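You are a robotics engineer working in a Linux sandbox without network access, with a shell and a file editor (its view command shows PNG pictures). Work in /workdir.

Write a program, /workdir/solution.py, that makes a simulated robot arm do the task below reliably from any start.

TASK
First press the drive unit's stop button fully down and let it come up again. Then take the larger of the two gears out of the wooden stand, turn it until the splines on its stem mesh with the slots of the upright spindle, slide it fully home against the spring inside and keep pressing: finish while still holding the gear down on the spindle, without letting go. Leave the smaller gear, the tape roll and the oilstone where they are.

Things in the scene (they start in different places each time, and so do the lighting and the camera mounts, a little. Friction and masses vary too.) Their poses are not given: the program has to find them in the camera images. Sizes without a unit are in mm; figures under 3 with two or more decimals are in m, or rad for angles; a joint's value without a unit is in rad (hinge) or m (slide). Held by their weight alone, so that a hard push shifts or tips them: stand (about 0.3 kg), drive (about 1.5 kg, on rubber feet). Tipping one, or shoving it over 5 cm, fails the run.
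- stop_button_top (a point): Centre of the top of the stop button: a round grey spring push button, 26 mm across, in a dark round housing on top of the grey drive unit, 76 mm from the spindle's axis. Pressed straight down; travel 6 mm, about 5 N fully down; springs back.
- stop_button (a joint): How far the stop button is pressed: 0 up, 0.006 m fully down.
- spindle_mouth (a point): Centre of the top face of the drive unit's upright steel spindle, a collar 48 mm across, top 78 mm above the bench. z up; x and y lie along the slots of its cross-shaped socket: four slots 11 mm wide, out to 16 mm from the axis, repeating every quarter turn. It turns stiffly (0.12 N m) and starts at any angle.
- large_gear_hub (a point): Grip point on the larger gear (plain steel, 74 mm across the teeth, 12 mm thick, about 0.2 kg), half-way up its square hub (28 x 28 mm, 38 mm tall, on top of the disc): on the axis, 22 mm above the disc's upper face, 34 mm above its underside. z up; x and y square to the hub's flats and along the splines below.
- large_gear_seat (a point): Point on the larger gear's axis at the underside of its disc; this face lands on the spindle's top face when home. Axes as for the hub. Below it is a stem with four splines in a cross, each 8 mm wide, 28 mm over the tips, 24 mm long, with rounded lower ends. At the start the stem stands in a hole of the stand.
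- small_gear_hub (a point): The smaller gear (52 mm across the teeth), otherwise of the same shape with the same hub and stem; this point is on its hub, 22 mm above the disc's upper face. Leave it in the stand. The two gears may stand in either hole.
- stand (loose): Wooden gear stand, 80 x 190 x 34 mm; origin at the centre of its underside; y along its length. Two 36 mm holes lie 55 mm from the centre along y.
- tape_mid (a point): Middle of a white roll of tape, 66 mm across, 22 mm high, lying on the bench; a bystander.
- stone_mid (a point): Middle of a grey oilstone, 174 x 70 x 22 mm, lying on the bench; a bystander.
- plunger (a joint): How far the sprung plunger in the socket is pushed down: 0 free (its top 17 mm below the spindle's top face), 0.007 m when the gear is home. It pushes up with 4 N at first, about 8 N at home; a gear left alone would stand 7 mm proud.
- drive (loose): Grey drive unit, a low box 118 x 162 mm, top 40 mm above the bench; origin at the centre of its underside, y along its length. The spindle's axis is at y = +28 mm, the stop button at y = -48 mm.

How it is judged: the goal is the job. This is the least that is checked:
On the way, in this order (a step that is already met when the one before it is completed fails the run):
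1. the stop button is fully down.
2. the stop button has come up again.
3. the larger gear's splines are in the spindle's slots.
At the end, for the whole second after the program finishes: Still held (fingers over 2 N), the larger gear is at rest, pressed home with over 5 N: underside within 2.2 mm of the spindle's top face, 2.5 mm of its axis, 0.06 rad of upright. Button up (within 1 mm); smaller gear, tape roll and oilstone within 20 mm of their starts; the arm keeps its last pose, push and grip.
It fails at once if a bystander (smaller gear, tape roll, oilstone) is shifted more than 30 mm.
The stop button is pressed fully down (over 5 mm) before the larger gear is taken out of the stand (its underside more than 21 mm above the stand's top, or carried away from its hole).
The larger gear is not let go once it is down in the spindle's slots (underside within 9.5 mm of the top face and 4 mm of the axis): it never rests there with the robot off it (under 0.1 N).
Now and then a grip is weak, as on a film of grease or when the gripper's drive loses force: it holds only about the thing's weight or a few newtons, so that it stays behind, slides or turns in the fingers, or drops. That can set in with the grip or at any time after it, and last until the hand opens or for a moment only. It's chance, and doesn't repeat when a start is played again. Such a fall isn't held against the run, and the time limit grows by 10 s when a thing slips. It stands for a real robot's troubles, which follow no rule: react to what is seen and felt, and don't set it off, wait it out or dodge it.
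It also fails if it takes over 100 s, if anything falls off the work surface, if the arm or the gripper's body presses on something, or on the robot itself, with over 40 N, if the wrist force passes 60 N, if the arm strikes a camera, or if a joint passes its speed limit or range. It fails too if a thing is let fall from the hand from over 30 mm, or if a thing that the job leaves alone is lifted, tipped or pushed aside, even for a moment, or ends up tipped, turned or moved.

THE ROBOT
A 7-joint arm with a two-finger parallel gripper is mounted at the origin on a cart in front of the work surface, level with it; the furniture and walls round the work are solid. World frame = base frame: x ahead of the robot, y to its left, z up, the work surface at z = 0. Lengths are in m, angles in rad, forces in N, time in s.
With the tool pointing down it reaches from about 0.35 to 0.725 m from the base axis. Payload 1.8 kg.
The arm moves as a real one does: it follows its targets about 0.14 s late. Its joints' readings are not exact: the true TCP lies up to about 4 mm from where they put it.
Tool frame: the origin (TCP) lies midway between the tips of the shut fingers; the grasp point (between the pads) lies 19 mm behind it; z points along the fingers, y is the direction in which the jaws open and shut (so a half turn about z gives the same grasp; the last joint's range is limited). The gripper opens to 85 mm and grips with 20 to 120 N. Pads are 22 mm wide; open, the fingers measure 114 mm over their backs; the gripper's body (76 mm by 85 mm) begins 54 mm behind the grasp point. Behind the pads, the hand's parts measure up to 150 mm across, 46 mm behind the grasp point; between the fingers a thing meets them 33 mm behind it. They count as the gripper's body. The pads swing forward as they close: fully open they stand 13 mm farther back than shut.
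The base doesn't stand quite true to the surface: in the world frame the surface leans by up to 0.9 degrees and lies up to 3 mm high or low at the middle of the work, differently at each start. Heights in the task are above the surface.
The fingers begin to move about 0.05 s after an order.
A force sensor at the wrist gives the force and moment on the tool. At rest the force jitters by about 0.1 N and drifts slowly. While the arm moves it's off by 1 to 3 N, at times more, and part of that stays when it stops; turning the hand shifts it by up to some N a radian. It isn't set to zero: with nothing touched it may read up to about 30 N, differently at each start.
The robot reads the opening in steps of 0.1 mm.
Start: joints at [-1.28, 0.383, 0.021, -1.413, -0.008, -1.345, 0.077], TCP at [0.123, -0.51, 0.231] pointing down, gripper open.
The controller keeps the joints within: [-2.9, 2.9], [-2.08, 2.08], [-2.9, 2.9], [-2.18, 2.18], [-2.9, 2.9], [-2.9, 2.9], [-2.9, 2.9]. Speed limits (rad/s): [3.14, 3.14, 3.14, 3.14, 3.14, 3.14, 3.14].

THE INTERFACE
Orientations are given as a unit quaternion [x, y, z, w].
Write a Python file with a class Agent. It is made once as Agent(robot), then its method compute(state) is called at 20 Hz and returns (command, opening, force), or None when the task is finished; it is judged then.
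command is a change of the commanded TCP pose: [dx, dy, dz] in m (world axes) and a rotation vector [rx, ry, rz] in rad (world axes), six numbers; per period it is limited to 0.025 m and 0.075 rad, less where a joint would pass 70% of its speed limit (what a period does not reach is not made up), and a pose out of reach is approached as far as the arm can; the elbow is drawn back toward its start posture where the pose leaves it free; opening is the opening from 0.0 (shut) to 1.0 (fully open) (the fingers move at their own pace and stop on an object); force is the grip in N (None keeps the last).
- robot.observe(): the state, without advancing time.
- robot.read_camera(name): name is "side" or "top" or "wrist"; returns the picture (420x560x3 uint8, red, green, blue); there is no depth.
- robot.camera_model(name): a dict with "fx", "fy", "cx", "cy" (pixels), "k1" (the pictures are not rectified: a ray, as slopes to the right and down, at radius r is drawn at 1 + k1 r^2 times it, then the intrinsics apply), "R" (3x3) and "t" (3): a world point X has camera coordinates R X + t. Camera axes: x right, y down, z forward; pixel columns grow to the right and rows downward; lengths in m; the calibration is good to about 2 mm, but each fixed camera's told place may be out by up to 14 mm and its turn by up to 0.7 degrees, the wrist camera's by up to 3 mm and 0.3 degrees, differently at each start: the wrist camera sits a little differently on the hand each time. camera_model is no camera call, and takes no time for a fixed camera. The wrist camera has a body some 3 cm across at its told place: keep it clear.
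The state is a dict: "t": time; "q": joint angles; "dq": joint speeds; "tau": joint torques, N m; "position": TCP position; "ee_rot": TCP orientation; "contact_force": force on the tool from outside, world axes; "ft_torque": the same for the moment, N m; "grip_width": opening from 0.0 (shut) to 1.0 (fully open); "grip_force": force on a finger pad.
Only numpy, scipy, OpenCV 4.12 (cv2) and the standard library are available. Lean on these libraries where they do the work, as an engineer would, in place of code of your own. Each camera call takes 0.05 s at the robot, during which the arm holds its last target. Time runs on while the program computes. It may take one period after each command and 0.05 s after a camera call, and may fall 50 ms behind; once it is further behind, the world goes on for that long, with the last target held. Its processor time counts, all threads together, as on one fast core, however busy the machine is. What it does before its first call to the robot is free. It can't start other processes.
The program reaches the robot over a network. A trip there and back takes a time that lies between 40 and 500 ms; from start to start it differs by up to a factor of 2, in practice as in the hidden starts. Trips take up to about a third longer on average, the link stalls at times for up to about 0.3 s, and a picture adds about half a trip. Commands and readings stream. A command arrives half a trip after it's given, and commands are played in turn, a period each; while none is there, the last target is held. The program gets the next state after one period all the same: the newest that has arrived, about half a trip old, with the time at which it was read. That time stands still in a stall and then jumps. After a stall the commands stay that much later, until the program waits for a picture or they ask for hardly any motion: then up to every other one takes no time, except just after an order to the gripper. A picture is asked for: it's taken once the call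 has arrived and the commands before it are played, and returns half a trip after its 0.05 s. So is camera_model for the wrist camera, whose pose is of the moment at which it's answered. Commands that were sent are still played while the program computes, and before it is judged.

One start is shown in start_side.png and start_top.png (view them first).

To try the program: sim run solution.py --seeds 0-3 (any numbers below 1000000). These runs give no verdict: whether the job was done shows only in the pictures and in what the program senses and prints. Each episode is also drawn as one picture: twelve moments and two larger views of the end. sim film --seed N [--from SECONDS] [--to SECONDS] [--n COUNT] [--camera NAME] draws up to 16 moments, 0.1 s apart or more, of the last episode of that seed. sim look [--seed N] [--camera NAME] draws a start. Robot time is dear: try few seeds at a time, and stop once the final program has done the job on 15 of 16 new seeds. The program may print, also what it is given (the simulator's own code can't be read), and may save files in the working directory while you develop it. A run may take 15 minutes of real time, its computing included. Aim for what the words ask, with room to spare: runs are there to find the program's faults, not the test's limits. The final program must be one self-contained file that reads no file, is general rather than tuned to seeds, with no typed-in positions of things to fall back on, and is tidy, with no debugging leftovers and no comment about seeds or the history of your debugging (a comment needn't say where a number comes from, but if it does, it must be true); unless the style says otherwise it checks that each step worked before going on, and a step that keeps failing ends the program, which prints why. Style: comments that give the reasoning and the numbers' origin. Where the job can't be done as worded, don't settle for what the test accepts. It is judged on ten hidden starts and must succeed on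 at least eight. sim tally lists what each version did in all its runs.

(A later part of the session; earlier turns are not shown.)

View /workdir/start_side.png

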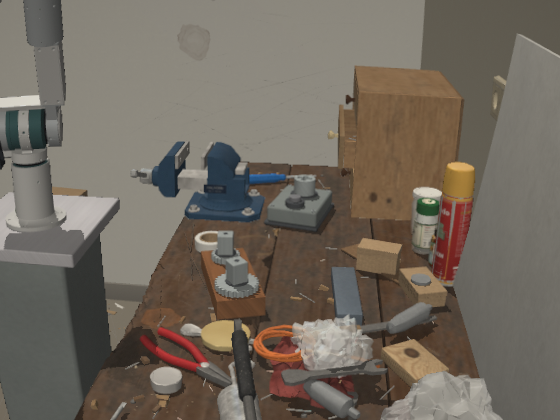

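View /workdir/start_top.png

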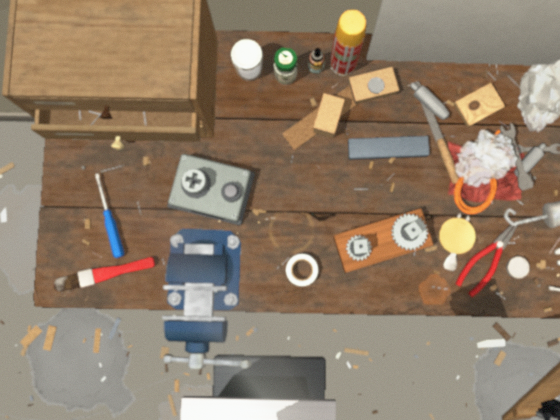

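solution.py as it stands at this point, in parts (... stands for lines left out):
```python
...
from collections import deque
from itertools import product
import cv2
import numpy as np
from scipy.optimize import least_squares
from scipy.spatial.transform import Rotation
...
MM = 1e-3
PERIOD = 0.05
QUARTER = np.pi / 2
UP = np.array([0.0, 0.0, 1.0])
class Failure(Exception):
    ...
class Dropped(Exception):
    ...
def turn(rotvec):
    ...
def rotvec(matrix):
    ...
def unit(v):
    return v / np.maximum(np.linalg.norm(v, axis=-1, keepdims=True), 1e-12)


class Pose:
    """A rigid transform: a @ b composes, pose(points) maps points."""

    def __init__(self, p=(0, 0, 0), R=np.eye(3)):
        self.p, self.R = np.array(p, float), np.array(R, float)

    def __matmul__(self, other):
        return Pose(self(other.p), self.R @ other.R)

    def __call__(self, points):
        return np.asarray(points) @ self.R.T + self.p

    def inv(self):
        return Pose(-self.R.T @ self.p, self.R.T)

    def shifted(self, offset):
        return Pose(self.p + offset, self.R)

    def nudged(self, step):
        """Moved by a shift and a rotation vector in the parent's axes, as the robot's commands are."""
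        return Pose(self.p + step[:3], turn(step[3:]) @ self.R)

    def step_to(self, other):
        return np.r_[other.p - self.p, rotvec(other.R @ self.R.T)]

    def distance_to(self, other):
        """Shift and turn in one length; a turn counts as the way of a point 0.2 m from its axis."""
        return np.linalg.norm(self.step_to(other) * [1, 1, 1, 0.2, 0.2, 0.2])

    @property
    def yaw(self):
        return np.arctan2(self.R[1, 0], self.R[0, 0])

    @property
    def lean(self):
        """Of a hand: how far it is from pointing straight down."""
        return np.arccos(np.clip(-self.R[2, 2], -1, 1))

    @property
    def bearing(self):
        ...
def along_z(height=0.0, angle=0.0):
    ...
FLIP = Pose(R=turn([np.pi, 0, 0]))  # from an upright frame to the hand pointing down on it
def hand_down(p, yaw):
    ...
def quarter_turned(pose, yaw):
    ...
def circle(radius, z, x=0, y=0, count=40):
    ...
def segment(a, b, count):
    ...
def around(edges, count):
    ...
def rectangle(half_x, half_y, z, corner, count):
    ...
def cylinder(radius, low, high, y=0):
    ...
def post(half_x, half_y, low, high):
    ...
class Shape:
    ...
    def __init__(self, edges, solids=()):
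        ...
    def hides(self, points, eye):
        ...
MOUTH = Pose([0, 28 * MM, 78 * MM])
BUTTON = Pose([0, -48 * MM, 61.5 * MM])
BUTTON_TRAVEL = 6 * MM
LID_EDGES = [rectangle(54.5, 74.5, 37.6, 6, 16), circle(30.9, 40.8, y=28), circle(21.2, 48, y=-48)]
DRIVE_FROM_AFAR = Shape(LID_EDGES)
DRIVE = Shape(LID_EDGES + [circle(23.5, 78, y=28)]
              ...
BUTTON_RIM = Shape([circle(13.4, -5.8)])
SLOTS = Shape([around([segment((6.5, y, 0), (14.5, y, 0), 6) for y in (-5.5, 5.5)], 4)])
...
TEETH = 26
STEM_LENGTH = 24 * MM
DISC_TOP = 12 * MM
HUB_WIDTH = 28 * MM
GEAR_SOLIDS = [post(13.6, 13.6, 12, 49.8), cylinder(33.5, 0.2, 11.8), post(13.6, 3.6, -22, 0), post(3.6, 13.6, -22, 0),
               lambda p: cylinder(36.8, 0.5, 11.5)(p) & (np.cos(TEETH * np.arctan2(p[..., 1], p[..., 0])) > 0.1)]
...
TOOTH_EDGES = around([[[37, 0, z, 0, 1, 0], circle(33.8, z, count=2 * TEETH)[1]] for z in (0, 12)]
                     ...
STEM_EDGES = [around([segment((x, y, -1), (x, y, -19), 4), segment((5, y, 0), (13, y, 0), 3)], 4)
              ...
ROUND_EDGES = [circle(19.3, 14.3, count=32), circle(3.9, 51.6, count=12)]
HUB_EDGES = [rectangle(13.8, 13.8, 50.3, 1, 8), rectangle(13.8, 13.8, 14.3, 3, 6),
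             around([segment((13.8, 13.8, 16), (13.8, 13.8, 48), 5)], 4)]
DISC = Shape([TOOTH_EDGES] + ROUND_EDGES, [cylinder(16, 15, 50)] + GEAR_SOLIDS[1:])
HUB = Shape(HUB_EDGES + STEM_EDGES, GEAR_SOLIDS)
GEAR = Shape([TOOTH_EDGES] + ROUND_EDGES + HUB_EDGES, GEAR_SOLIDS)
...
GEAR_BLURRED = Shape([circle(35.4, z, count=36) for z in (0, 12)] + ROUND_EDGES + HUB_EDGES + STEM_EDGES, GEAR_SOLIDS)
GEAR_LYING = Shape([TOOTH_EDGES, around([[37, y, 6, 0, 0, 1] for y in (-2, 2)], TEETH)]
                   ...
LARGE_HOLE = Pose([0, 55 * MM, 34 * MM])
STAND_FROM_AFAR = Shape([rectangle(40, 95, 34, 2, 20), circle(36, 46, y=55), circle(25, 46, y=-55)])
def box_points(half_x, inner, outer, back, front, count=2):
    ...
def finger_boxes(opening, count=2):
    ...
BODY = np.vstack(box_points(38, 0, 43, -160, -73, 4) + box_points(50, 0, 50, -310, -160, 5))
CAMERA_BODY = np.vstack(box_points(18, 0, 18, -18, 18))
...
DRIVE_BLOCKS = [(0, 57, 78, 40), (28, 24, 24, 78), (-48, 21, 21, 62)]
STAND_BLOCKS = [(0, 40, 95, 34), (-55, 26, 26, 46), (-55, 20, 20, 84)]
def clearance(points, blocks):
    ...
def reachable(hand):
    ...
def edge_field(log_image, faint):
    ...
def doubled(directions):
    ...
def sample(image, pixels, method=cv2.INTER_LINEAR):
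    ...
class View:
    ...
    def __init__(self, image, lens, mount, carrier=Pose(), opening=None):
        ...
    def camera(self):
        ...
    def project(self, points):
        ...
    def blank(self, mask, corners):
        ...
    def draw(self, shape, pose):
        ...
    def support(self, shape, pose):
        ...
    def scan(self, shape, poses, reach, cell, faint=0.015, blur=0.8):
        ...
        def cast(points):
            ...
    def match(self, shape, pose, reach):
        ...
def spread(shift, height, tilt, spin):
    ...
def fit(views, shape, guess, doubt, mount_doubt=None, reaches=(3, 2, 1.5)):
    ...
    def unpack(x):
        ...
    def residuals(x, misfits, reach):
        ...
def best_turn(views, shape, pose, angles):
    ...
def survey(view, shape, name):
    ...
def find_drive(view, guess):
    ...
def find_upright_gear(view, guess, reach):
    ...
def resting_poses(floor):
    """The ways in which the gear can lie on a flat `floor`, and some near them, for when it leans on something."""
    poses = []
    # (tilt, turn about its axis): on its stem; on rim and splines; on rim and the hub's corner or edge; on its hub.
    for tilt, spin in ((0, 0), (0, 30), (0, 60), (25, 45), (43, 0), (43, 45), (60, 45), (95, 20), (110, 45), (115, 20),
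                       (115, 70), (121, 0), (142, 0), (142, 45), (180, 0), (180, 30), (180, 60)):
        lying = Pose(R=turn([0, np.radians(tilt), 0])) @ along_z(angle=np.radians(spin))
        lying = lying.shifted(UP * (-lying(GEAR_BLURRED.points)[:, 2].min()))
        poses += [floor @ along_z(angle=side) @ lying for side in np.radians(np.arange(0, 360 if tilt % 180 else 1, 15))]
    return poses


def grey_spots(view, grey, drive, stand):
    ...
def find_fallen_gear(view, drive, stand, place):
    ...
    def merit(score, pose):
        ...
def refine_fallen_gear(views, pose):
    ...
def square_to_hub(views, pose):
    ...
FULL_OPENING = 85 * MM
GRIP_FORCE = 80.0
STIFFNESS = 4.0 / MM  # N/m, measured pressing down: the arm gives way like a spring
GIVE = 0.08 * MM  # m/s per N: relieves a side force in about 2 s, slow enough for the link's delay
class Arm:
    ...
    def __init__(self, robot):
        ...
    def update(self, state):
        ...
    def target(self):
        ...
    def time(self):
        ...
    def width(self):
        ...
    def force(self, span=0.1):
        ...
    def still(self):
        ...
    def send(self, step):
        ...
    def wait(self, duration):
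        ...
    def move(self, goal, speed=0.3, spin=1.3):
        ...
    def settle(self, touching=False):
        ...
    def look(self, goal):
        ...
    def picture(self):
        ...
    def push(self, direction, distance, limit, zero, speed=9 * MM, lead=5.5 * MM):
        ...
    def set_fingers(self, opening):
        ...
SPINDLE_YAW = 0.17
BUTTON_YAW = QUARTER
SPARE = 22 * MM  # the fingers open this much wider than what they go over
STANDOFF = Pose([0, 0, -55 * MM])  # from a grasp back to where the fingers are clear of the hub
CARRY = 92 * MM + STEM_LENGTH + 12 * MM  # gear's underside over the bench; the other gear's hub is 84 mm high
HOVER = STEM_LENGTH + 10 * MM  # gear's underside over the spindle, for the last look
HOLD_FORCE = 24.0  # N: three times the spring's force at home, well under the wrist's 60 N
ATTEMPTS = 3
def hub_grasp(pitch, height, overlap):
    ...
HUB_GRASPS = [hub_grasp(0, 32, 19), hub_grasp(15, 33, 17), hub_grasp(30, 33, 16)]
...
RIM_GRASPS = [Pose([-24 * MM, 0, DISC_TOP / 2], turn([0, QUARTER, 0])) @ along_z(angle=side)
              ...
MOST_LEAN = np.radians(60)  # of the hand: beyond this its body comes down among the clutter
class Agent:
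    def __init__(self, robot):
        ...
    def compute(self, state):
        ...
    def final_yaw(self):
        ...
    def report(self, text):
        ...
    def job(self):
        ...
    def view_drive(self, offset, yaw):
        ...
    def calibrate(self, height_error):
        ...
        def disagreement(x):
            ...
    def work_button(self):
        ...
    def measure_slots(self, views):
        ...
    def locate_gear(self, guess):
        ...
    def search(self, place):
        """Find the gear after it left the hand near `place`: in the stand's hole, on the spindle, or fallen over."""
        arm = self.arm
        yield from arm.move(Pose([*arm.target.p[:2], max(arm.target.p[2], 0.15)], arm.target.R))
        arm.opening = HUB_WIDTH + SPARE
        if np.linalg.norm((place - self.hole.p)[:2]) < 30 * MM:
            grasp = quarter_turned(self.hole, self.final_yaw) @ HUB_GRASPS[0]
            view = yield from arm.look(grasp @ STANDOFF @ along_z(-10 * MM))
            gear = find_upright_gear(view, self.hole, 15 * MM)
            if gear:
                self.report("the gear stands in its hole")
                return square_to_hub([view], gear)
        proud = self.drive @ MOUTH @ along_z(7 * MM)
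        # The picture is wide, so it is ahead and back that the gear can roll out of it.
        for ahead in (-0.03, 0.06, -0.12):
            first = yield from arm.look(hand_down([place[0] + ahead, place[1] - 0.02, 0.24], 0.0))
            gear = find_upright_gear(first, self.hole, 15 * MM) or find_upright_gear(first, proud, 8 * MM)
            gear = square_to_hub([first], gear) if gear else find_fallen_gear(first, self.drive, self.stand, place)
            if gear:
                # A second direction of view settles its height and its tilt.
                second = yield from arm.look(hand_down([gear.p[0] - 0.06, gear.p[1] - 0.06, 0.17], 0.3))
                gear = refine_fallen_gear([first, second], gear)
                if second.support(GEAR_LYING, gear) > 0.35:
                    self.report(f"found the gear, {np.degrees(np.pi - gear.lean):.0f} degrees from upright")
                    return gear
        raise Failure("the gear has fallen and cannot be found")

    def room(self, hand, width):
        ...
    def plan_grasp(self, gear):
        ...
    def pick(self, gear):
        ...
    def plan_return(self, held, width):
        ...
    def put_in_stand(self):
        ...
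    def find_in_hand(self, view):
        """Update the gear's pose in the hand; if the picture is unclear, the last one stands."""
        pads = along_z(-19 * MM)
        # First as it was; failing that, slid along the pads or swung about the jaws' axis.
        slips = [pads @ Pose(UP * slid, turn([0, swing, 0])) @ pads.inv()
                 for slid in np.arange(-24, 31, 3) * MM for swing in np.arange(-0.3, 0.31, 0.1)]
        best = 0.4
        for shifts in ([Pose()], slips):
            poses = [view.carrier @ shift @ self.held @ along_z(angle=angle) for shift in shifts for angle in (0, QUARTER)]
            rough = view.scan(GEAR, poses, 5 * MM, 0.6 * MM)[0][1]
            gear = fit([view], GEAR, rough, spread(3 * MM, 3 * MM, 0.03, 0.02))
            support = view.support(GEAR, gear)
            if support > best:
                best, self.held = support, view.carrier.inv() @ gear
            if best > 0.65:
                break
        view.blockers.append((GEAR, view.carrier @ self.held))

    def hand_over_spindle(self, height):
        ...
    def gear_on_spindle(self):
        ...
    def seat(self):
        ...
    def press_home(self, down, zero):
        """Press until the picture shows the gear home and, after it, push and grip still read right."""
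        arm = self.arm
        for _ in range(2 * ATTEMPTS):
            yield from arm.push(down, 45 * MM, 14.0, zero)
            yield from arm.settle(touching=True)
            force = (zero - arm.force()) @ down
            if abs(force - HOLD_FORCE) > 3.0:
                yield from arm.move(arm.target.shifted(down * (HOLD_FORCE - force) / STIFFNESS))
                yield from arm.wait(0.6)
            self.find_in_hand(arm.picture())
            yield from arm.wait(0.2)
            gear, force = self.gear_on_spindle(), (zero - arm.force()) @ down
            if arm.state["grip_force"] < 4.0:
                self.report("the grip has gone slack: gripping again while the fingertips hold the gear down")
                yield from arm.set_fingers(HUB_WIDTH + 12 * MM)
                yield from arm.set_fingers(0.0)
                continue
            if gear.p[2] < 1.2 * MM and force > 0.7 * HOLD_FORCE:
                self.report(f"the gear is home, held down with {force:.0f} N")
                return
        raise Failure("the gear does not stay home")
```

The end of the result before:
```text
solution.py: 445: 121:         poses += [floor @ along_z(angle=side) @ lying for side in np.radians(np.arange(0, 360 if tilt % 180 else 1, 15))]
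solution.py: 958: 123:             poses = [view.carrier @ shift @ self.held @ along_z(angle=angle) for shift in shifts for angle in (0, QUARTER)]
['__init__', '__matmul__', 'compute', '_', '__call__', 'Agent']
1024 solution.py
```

```bash
cd /workdir && python3 - <<'E'
s=open('solution.py').read()
def rep(a,b):
    global s
    assert s.count(a)==1,(a,s.count(a))
    s=s.replace(a,b)
rep('''        poses += [floor @ along_z(angle=side) @ lying for side in np.radians(np.arange(0, 360 if tilt % 180 else 1, 15))]
''','''        sides = np.radians(np.arange(0, 360, 15)) if tilt % 180 else [0.0]
        poses += [floor @ along_z(angle=side) @ lying for side in sides]
''')
rep('''            poses = [view.carrier @ shift @ self.held @ along_z(angle=angle) for shift in shifts for angle in (0, QUARTER)]
''','''            poses = [view.carrier @ shift @ self.held @ along_z(angle=a) for shift in shifts for a in (0, QUARTER)]
''')
rep('''            if gear.p[2] < 1.2 * MM and force > 0.7 * HOLD_FORCE:
                self.report(f"the gear is home, held down with {force:.0f} N")
''','''            if gear.p[2] < 1.2 * MM and force > 0.7 * HOLD_FORCE:
                self.report(f"the gear is home: gap {gear.p[2] / MM:.1f} mm, {np.hypot(*gear.p[:2]) / MM:.1f} mm off "
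                            f"the axis, {gear.tilt:.3f} rad from upright, pressed with {force:.0f} N, "
                            f"gripped with {arm.state['grip_force']:.0f} N")
''')
rep('''    @property
    def lean(self):
        """Of a hand: how far it is from pointing straight down."""
        return np.arccos(np.clip(-self.R[2, 2], -1, 1))
''','''    @property
    def tilt(self):
        """How far the pose is from upright."""
        return np.arccos(np.clip(self.R[2, 2], -1, 1))

    @property
    def lean(self):
        """Of a hand: how far it is from pointing straight down."""
        return np.pi - self.tilt
''')
rep("np.degrees(np.pi - gear.lean)","np.degrees(gear.tilt)")
open('solution.py','w').write(s)
E
awk 'length>120{print FILENAME": "FNR": "length": "$0}' solution.py; sed -n 500,1035p solution.py
```

```text
    turned = [pose @ along_z(angle=a) for a in angles]
    pose = max(turned, key=lambda trial: sum(view.support(GEAR_LYING, trial) for view in views))
    return fit(views, GEAR_LYING, pose, doubt, reaches=(3, 2, 1.5))


def square_to_hub(views, pose):
    """Turn a pose that fits the teeth, tooth by tooth, until it fits the hub too."""
    return best_turn(views, HUB, pose, np.arange(TEETH // 2) * 2 * np.pi / TEETH)[0]


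# ---------------------------------------------------------------- the arm

FULL_OPENING = 85 * MM
GRIP_FORCE = 80.0
STIFFNESS = 4.0 / MM  # N/m, measured pressing down: the arm gives way like a spring
GIVE = 0.08 * MM  # m/s per N: relieves a side force in about 2 s, slow enough for the link's delay


class Arm:
    """Motions, written as generators that yield one command per period."""

    def __init__(self, robot):
        self.robot = robot
        self.history = deque(maxlen=80)
        self.update(robot.observe())
        self.opening, self.grip = FULL_OPENING, GRIP_FORCE
        self.lens = robot.camera_model("wrist")
        self.mount = self.pose.inv() @ Pose(self.lens["t"], self.lens["R"]).inv()
        # Commands are increments on a target that cannot be read. `sent` sums them, and the
        # median of where the arm came to rest relative to that sum gives the target.
        self.sent = self.pose
        self.rests = deque(maxlen=7)
        self.bias = np.zeros(6)

    def update(self, state):
        self.state = state
        self.pose = Pose(state["position"], Rotation.from_quat(state["ee_rot"]).as_matrix())
        if not self.history or state["t"] > self.history[-1][0]:  # a stalled link repeats its last reading
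            self.history.append((state["t"], self.pose, np.array(state["contact_force"])))

    @property
    def target(self):
        return self.sent.nudged(self.bias)

    @property
    def time(self):
        return self.state["t"]

    @property
    def width(self):
        return self.state["grip_width"] * FULL_OPENING

    def force(self, span=0.1):
        return np.mean([force for t, _, force in self.history if t >= self.time - span], axis=0)

    def still(self):
        """Whether the hand has kept its pose for 0.3 s, about half a swing of the arm about its base."""
        recent = [pose for t, pose, _ in self.history if t >= self.time - 0.3]
        return len(recent) >= 4 and max(self.pose.distance_to(pose) for pose in recent) < 0.3 * MM

    def send(self, step):
        self.sent = self.sent.nudged(step)
        yield step

    def wait(self, duration):
        end = self.time + duration
        while self.time < end:
            yield np.zeros(6)

    def move(self, goal, speed=0.3, spin=1.3):
        """A straight move with a soft start and stop; the peak speeds stay inside the limits per period."""
        if abs(goal.yaw - self.target.yaw) > 2.8:  # the shorter way round might run the last joint out of range
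            yield from self.move(hand_down((goal.p + self.target.p) / 2, (goal.yaw + self.target.yaw) / 2), speed, spin)
        step = self.target.step_to(goal)
        length, angle = np.linalg.norm(step[:3]), np.linalg.norm(step[3:])
        duration = max(1.5 * length / speed, 1.5 * angle / spin, np.sqrt(6 * length / 0.8), 0.2)
        share = np.linspace(0, 1, int(duration / PERIOD) + 2)
        for part in np.diff(share ** 2 * (3 - 2 * share)):
            yield from self.send(part * step)

    def settle(self, touching=False):
        """Wait until the last command has come back over the link as a reading, and the hand is still."""
        yield from self.wait(0.9)
        deadline = self.time + 2.5
        while not self.still():
            if self.time > deadline:
                return
            yield np.zeros(6)
        if not touching:
            # Resting far from the target means that a speed limit has cut a move short: start the sum afresh.
            if not self.rests or self.target.distance_to(self.pose) > 2.5 * MM:
                self.sent = self.pose
                self.rests.clear()
            self.rests.append(self.sent.step_to(self.pose))
            self.bias = np.median(self.rests, axis=0)

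    def look(self, goal):
        """Go to `goal` and take a wrist picture, again if the hand was not still for it."""
        yield from self.move(goal)
        for _ in range(3):
            yield from self.settle()
            before, view = self.pose, self.picture()
            drift = before.step_to(self.pose)
            if np.linalg.norm(drift[:3]) < 1.2 * MM:
                break
        view.carrier = before.nudged(0.65 * drift)  # the picture is taken about two thirds of the way between
        return view

    def picture(self):
        image = self.robot.read_camera("wrist")
        self.update(self.robot.observe())
        return View(image, self.lens, self.mount, self.pose, self.width)

    def push(self, direction, distance, limit, zero, speed=9 * MM, lead=5.5 * MM):
        """Advance until the force against the hand passes `limit` (True) or `distance` is covered (False).

        The force is known up to a second late. So the target never runs more than `lead` ahead of
        the reading, which bounds the force at about STIFFNESS * lead however late the link is.
        Sideways the hand slowly gives way to any force beyond the sensor's 2 N of drift.
        """
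        start, deadline = self.pose.p, self.time + 4.0 + 3 * distance / speed
        while True:
            force = self.force() - zero
            reached, asked = (self.pose.p - start) @ direction, (self.target.p - start) @ direction
            if -force @ direction >= limit:
                return True
            if reached >= distance or self.time > deadline:
                return False
            side = force - direction * (force @ direction)
            give = side * (1 - 2.0 / max(np.linalg.norm(side), 2.0)) * GIVE * PERIOD
            yield from self.send(np.r_[direction * np.clip(reached + lead - asked, 0, speed * PERIOD) + give, 0, 0, 0])

    def set_fingers(self, opening):
        """Order an opening and wait until the fingers' width and force have stopped changing."""
        self.opening = opening
        yield from self.wait(1.0)
        deadline = self.time + 2.0
        while self.time < deadline:
            width, force = self.width, self.state["grip_force"]
            yield from self.wait(0.15)
            if abs(self.width - width) < 0.2 * MM and abs(self.state["grip_force"] - force) < 3.0:
                return


# ---------------------------------------------------------------- the job

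# A chest with an open drawer stands close beyond the spindle. The hand is widest along its jaws,
# so at the spindle these lie along the chest's front; at the button, past its corner, across it.
SPINDLE_YAW = 0.17
BUTTON_YAW = QUARTER
SPARE = 22 * MM  # the fingers open this much wider than what they go over
STANDOFF = Pose([0, 0, -55 * MM])  # from a grasp back to where the fingers are clear of the hub
CARRY = 92 * MM + STEM_LENGTH + 12 * MM  # gear's underside over the bench; the other gear's hub is 84 mm high
HOVER = STEM_LENGTH + 10 * MM  # gear's underside over the spindle, for the last look
HOLD_FORCE = 24.0  # N: three times the spring's force at home, well under the wrist's 60 N
ATTEMPTS = 3


def hub_grasp(pitch, height, overlap):
    """The hand in the gear's frame, aimed at the axis at `height` (mm), its tips `overlap` past it.

    `pitch` (degrees) leans it away from the axis, toward -x, which raises the camera.
    """
    return Pose(UP * height * MM, turn([0, -np.radians(pitch), 0])) @ along_z(-overlap * MM) @ FLIP


# These keep the pads' corners 1 to 2 mm above the disc, so that if the grip gives way under the
# spring, the fingertips carry the push. The first is the usual one; the others are for a leaning gear.
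HUB_GRASPS = [hub_grasp(0, 32, 19), hub_grasp(15, 33, 17), hub_grasp(30, 33, 16)]
# For a gear lying on its hub: pinch the disc from -x, the tips stopping 4 mm short of the hub's corners.
RIM_GRASPS = [Pose([-24 * MM, 0, DISC_TOP / 2], turn([0, QUARTER, 0])) @ along_z(angle=side)
              for side in (QUARTER, -QUARTER)]
MOST_LEAN = np.radians(60)  # of the hand: beyond this its body comes down among the clutter


class Agent:
    def __init__(self, robot):
        self.robot = robot
        self.arm = Arm(robot)
        self.steps = self.job()
        self.drive = self.slots = None  # the slots' pose is kept in the drive's frame
        self.hole = self.stand = None  # where the gear stood, and the stand about it
        self.held = None  # the gear's pose in the hand, while it is gripped
        self.held_width = HUB_WIDTH
        self.drive_views, self.sightings = [], []

    def compute(self, state):
        self.arm.update(state)
        try:
            if self.held and self.arm.width < self.held_width / 2:
                command = self.steps.throw(Dropped("the gear is not in the fingers"))
            else:
                command = next(self.steps, None)
        except Failure as failure:
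            self.report(f"giving up: {failure}")
            return None
        return None if command is None else (command, self.arm.opening / FULL_OPENING, self.arm.grip)

    @property
    def final_yaw(self):
        return quarter_turned(self.drive @ self.slots, SPINDLE_YAW).yaw

    def report(self, text):
        print(f"{self.arm.time:5.1f} s  {text}")

    def job(self):
        lens = self.robot.camera_model("top")
        top = View(self.robot.read_camera("top"), lens, Pose(lens["t"], lens["R"]).inv())
        rough_drive = survey(top, DRIVE_FROM_AFAR, "drive")
        rough_stand = survey(top, STAND_FROM_AFAR, "stand")
        yield np.zeros(6)

        self.drive = rough_drive
        self.arm.opening = 0.0
        yield from self.view_drive([-0.04, -0.05, 0.16], 1.3)
        height_error = yield from self.work_button()
        self.calibrate(height_error)
        self.measure_slots(self.drive_views)
        # The top camera's error is much the same at the stand as at the drive.
        level = self.drive.R @ turn(UP * (rough_stand.yaw - self.drive.yaw))
        rough_stand = Pose(rough_stand.p + self.drive.p - rough_drive.p, level)
        gear = yield from self.locate_gear(rough_stand @ LARGE_HOLE)
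        self.hole, self.stand = gear, Pose(gear.p, rough_stand.R) @ LARGE_HOLE.inv()

        for _ in range(ATTEMPTS + 2):
            try:
                if (yield from self.pick(gear)):
                    yield from self.seat()
                    return
                yield from self.put_in_stand()
                place = self.hole.p
            except Dropped as trouble:
                self.report(trouble)
                place, self.held = self.arm.pose.p, None
            gear = yield from self.search(place)
        raise Failure("the gear keeps slipping")

    # ------------------------------------------------------------ drive and button

    def view_drive(self, offset, yaw):
        """Fit the drive from a place beside it, where the hand's shadow misses the spindle."""
        for attempt in range(ATTEMPTS):
            view = yield from self.arm.look(hand_down(self.drive.p + offset + UP * 0.03 * attempt, yaw))
            seen = find_drive(view, self.drive)
            if seen:
                self.drive = seen
                self.drive_views.append(view)
                self.sightings.append((view.carrier, view.camera.inv() @ seen))
                return view
        raise Failure("the wrist camera does not show the drive")

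    def calibrate(self, height_error):
        """Correct the camera's mount so that the sightings of the drive agree, then refit on all edges.

        The hand has turned about 2 rad between the sightings, and the mount's error with it.
        That cannot show an error along the hand, which is the `height_error` felt at the button.
        """
        mount = self.arm.mount
        doubt = spread(2 * MM, 2 * MM, 0.003, 0.003)  # the told mount is out by up to 3 mm and 0.3 degrees

        def disagreement(x):
            drive, trial = self.drive.nudged(x[:6]), mount.nudged(x[6:] * doubt)
            gaps = [drive.step_to(hand @ trial @ seen) / spread(0.3 * MM, 0.5 * MM, 0.01, 0.002)
                    for hand, seen in self.sightings]
            return np.concatenate(gaps + [x[6:]])

        x = least_squares(disagreement, np.zeros(12), x_scale="jac").x
        better = mount.nudged(x[6:] * doubt)
        mount.p, mount.R = better.p, better.R
        self.drive = fit(self.drive_views, DRIVE, self.drive.nudged(x[:6]), spread(5 * MM, 5 * MM, 0.02, 0.02),
                         doubt / 2, (2, 1.5))
        mount.p = mount.p - UP * height_error
        self.drive = self.drive.shifted(UP * height_error)

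    def work_button(self):
        """Press the button to its stop with the shut fingertips, and see that it comes up again.

        Returns how much higher the stop was felt than seen.
        """
        arm = self.arm
        for _ in range(ATTEMPTS):
            button = self.drive @ BUTTON
            yield from arm.move(hand_down(button.p + UP * 50 * MM, BUTTON_YAW))
            # From here the camera looks down into the spindle, its closest view of the slots.
            self.drive_views.append((yield from arm.look(hand_down(button.p + UP * 8 * MM, BUTTON_YAW))))
            zero = arm.force()
            # Twice the button's 5 N can only come from a hard stop.
            stopped = yield from arm.push(-UP, 25 * MM, 10.0, zero)
            yield from arm.wait(0.2)
            # A spring felt on the way to the stop tells the button from anything else.
            stop = arm.pose.p[2]
            stroke = [force[2] - zero[2] for _, pose, force in arm.history if 0.5 * MM < pose.p[2] - stop < 4 * MM]
            sprung = len(stroke) > 0 and np.median(stroke) > 1.0
            pressed = stopped and sprung and abs(stop + BUTTON_TRAVEL - button.p[2]) < 5 * MM
            yield from arm.move(arm.target.shifted(UP * 55 * MM), speed=0.15)

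            # Seen from the side, a button left down would be drawn 2 pixels or more from its place.
            view = yield from self.view_drive([-0.07, -0.08, 0.14], -0.6)
            button = self.drive @ BUTTON
            rim = fit([view], BUTTON_RIM, button @ along_z(-BUTTON_TRAVEL / 2), spread(1e-6, 10 * MM, 1e-6, 1e-6))
            risen = rim.p[2] > button.p[2] - BUTTON_TRAVEL / 2
            if pressed and risen:
                self.report("button pressed to its stop, and up again")
                return stop + BUTTON_TRAVEL - button.p[2]
        raise Failure("the button does not come up again" if pressed else "the button's stroke was not felt")

    def measure_slots(self, views):
        mouth = self.drive @ MOUTH
        slots, lead = best_turn(views, SLOTS, mouth, np.radians(np.arange(0, 90, 2)))
        self.slots = self.drive.inv() @ fit(views, SLOTS, slots, spread(1e-6, 1e-6, 1e-6, 0.05), reaches=(1.5,))
        self.report(f"slots seen at {np.degrees(self.slots.yaw):.1f} degrees to the drive (lead {lead:.2f})")

    # ------------------------------------------------------------ the gear

    def locate_gear(self, guess):
        """Find the gear in the stand from beside it, out of the hand's shadow, then from where the grasp begins."""
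        arm = self.arm
        arm.opening = HUB_WIDTH + SPARE
        for attempt in range(ATTEMPTS):
            beside = hand_down(guess.p + UP * (0.1 + 0.02 * attempt), guess.bearing) @ Pose([-0.05, 0.06, 0])
            first = yield from arm.look(beside)
            gear = find_upright_gear(first, guess, 35 * MM)
            if gear:
                gear = quarter_turned(square_to_hub([first], gear), self.final_yaw)
                second = yield from arm.look(gear @ HUB_GRASPS[0] @ STANDOFF)
                gear = find_upright_gear(second, gear, 8 * MM)
            if gear:
                return square_to_hub([first, second], gear)
        raise Failure("the wrist camera does not show the larger gear")

    def search(self, place):
        """Find the gear after it left the hand near `place`: in the stand's hole, on the spindle, or fallen over."""
        arm = self.arm
        yield from arm.move(Pose([*arm.target.p[:2], max(arm.target.p[2], 0.15)], arm.target.R))
        arm.opening = HUB_WIDTH + SPARE
        if np.linalg.norm((place - self.hole.p)[:2]) < 30 * MM:
            grasp = quarter_turned(self.hole, self.final_yaw) @ HUB_GRASPS[0]
            view = yield from arm.look(grasp @ STANDOFF @ along_z(-10 * MM))
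            gear = find_upright_gear(view, self.hole, 15 * MM)
            if gear:
                self.report("the gear stands in its hole")
                return square_to_hub([view], gear)
        proud = self.drive @ MOUTH @ along_z(7 * MM)
        # The picture is wide, so it is ahead and back that the gear can roll out of it.
        for ahead in (-0.03, 0.06, -0.12):
            first = yield from arm.look(hand_down([place[0] + ahead, place[1] - 0.02, 0.24], 0.0))
            gear = find_upright_gear(first, self.hole, 15 * MM) or find_upright_gear(first, proud, 8 * MM)
            gear = square_to_hub([first], gear) if gear else find_fallen_gear(first, self.drive, self.stand, place)
            if gear:
                # A second direction of view settles its height and its tilt.
                second = yield from arm.look(hand_down([gear.p[0] - 0.06, gear.p[1] - 0.06, 0.17], 0.3))
                gear = refine_fallen_gear([first, second], gear)
                if second.support(GEAR_LYING, gear) > 0.35:
                    self.report(f"found the gear, {np.degrees(gear.tilt):.0f} degrees from upright")
                    return gear
        raise Failure("the gear has fallen and cannot be found")

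    def room(self, hand, width):
        """The hand's clearance from bench, drive and stand on its way in to a pose; negative if it cannot get there."""
        if hand.lean > MOST_LEAN + 0.03 or not (reachable(hand) and reachable(hand @ STANDOFF)):
            return -np.inf
        outline = np.vstack(finger_boxes(width + SPARE, 4) + [BODY, CAMERA_BODY + self.arm.mount.p])
        points = np.vstack([hand(outline + share * STANDOFF.p) for share in (0, 0.5, 1)])
        by_drive, by_stand = self.drive.inv()(points), self.stand.inv()(points)
        return min(by_drive[:, 2].min(), clearance(by_drive, DRIVE_BLOCKS), clearance(by_stand, STAND_BLOCKS))

    def plan_grasp(self, gear):
        """The best pose in which the hand can grip the gear, and the width of what it then holds."""
        grips = [(gear @ along_z(angle=i * QUARTER) @ grasp, HUB_WIDTH) for i in range(4) for grasp in HUB_GRASPS]
        downhill = np.arctan2(-gear.R[2, 1], -gear.R[2, 0])
        grips += [(gear @ along_z(angle=downhill + aside) @ grasp, DISC_TOP)
                  for aside in np.arange(-2, 3) * 0.25 for grasp in RIM_GRASPS]
        options = []
        for hand, width in grips:
            room = self.room(hand, width)
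            held = hand.inv() @ gear
            after = hand if width == HUB_WIDTH or room <= 0 else self.plan_return(held, width)
            if room > 0 and after:
                # Best is an upright hand in line with the gear, with room, and with little turning to do.
                turning = abs(hand.yaw - after.yaw) + abs(after.yaw - self.final_yaw)
                cramp = max(0.0, 1 - room / (5 * MM))
                options.append((hand.lean + 0.7 * held.lean + cramp + 0.1 * turning, hand, width))
        if not options:
            raise Failure("the gear lies where the hand cannot get at it")
        return min(options, key=lambda option: option[0])[1:]

    def pick(self, gear):
        """Grip the gear and lift it to carrying height; returns whether it is held firmly by the hub."""
        arm = self.arm
        hand, self.held_width = self.plan_grasp(gear)
        planned = hand.inv() @ gear
        arm.opening = self.held_width + SPARE
        start = hand @ STANDOFF
        if np.linalg.norm(start.p - arm.target.p) > 25 * MM:
            yield from arm.move(Pose([*start.p[:2], max(start.p[2], 0.13)], start.R))
            yield from arm.move(start, speed=0.15)
            yield from arm.settle()
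        zero = arm.force()
        yield from arm.move(start, speed=0.1)
        yield from arm.move(hand, speed=0.06)
        yield from arm.settle()
        if np.linalg.norm(arm.force() - zero) > 15.0:
            yield from arm.move(start, speed=0.1)
            raise Dropped("the fingers met something on the way in")
        for _ in range(ATTEMPTS):
            yield from arm.set_fingers(0.0)
            if arm.state["grip_force"] > GRIP_FORCE / 2 or arm.width < self.held_width / 2:
                break
            self.report(f"the fingers grip with only {arm.state['grip_force']:.0f} N: opening them again")
            yield from arm.set_fingers(self.held_width + SPARE)
        else:
            raise Failure("the gripper does not build up its force")
        self.held = planned
        lift = CARRY - self.drive.inv()(gear.p)[2]
        yield from arm.move(arm.target.shifted(self.drive.R[:, 2] * lift), speed=0.12)
        if self.held_width != HUB_WIDTH:
            return False
        self.find_in_hand(arm.picture())
        slid = self.held.p[2] - planned.p[2]
        if slid > 4 * MM or arm.state["grip_force"] < GRIP_FORCE / 2:
            self.report(f"weak grip: {arm.state['grip_force']:.0f} N, and the gear has slid {slid / MM:.0f} mm")
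            return False
        self.report("the gear is lifted")
        return True

    def plan_return(self, held, width):
        """The hand's pose for letting go of the gear in the stand's hole; None if there is no room.

        Held by the rim, the gear cannot be brought upright. It is left leaning, with the far side
        of its rim on the stand and its stem in the hole's mouth, and its weight rights it.
        """
        held = held @ along_z(angle=np.arctan2(held.R[2, 1], held.R[2, 0]))  # now the hand leans toward its -x
        tilt, radius = max(0.0, held.lean - MOST_LEAN), 37 * MM
        # The rim touches a little farther out than where it ends up, so the stem swings past the hole's far edge.
        outward = radius * (1 - np.cos(tilt)) + 3 * MM * np.sin(tilt)
        leaning = Pose([outward, 0, radius * np.sin(tilt)], turn([0, tilt, 0]))
        hands = [self.hole @ along_z(angle=side) @ leaning @ held.inv() for side in np.radians(np.arange(0, 360, 10))]
        hands.sort(key=lambda hand: abs(hand.yaw - self.final_yaw))
        return next((hand for hand in hands if self.room(hand, width) > 5 * MM), None)

    def put_in_stand(self):
        """Stand the gear in its hole again, to take a better grip."""
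        arm = self.arm
        self.report("putting the gear back in the stand")
        hand = self.plan_return(self.held, self.held_width)
        if not hand:
            raise Failure("there is no room to put the gear back in the stand")
        yield from arm.move(hand.shifted(UP * (CARRY - LARGE_HOLE.p[2])))
        yield from arm.move(hand.shifted(UP * 30 * MM), speed=0.15)
        yield from arm.settle()
        yield from arm.move(hand.shifted(UP * 2 * MM), speed=0.06)
        yield from arm.wait(0.4)
        self.held = None
        yield from arm.set_fingers(self.held_width + SPARE)
        yield from arm.move(hand @ STANDOFF, speed=0.15)

    def find_in_hand(self, view):
        """Update the gear's pose in the hand; if the picture is unclear, the last one stands."""
        pads = along_z(-19 * MM)
        # First as it was; failing that, slid along the pads or swung about the jaws' axis.
        slips = [pads @ Pose(UP * slid, turn([0, swing, 0])) @ pads.inv()
                 for slid in np.arange(-24, 31, 3) * MM for swing in np.arange(-0.3, 0.31, 0.1)]
        best = 0.4
        for shifts in ([Pose()], slips):
            poses = [view.carrier @ shift @ self.held @ along_z(angle=a) for shift in shifts for a in (0, QUARTER)]
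            rough = view.scan(GEAR, poses, 5 * MM, 0.6 * MM)[0][1]
            gear = fit([view], GEAR, rough, spread(3 * MM, 3 * MM, 0.03, 0.02))
            support = view.support(GEAR, gear)
            if support > best:
                best, self.held = support, view.carrier.inv() @ gear
            if best > 0.65:
                break
        view.blockers.append((GEAR, view.carrier @ self.held))

    def hand_over_spindle(self, height):
        """The hand's pose that has the held gear's splines over the slots and its underside `height` up."""
        slots = quarter_turned(self.drive @ self.slots, SPINDLE_YAW)
        return slots @ along_z(height) @ quarter_turned(FLIP @ self.held, 0.0).inv() @ FLIP

    def gear_on_spindle(self):
        """The held gear's pose in the frame of the spindle's mouth."""
        return (self.drive @ MOUTH).inv() @ self.arm.pose @ self.held

    def seat(self):
        """Line the splines up with the slots, slide the gear home, and hold it there."""
        arm = self.arm
        for _ in range(ATTEMPTS):
            yield from arm.move(self.hand_over_spindle(CARRY - MOUTH.p[2]))
            view = yield from arm.look(self.hand_over_spindle(HOVER))
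            self.find_in_hand(view)
            rough = view.scan(DRIVE, [self.drive], 8 * MM, 0.7 * MM)[0][1]
            drive = fit([view], DRIVE, rough, spread(3 * MM, 0.5 * MM, 0.002, 0.01))
            if view.support(DRIVE, drive) > 0.5:
                self.drive = drive
            zero, down = arm.force(), -self.drive.R[:, 2]
            height = np.clip(self.gear_on_spindle().p[2], STEM_LENGTH + 5 * MM, HOVER)
            yield from arm.move(self.hand_over_spindle(height), speed=0.05)
            # The first 17 mm of the socket are free, so a force there means the splines have not meshed.
            if (yield from arm.push(down, height - 12 * MM, 8.0, zero)):
                self.find_in_hand(arm.picture())  # unless the gear has slid ahead in the fingers
            if self.gear_on_spindle().p[2] < 15 * MM:
                self.report("the splines are in the slots")
                yield from self.press_home(down, zero)
                return
            self.report("the splines do not mesh: looking at the slots again")
            yield from arm.move(self.hand_over_spindle(CARRY - MOUTH.p[2]), speed=0.1)
            self.measure_slots([(yield from self.view_drive([-0.07, -0.02, 0.16], arm.target.yaw))])
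        raise Failure("the splines do not mesh")

    def press_home(self, down, zero):
        """Press until the picture shows the gear home and, after it, push and grip still read right."""
        arm = self.arm
        for _ in range(2 * ATTEMPTS):
            yield from arm.push(down, 45 * MM, 14.0, zero)
            yield from arm.settle(touching=True)
            force = (zero - arm.force()) @ down
            if abs(force - HOLD_FORCE) > 3.0:
                yield from arm.move(arm.target.shifted(down * (HOLD_FORCE - force) / STIFFNESS))
                yield from arm.wait(0.6)
            self.find_in_hand(arm.picture())
            yield from arm.wait(0.2)
            gear, force = self.gear_on_spindle(), (zero - arm.force()) @ down
            if arm.state["grip_force"] < 4.0:
                self.report("the grip has gone slack: gripping again while the fingertips hold the gear down")
                yield from arm.set_fingers(HUB_WIDTH + 12 * MM)
                yield from arm.set_fingers(0.0)
                continue
            if gear.p[2] < 1.2 * MM and force > 0.7 * HOLD_FORCE:
                self.report(f"the gear is home: gap {gear.p[2] / MM:.1f} mm, {np.hypot(*gear.p[:2]) / MM:.1f} mm off "
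                            f"the axis, {gear.tilt:.3f} rad from upright, pressed with {force:.0f} N, "
                            f"gripped with {arm.state['grip_force']:.0f} N")
                return
        raise Failure("the gear does not stay home")
```

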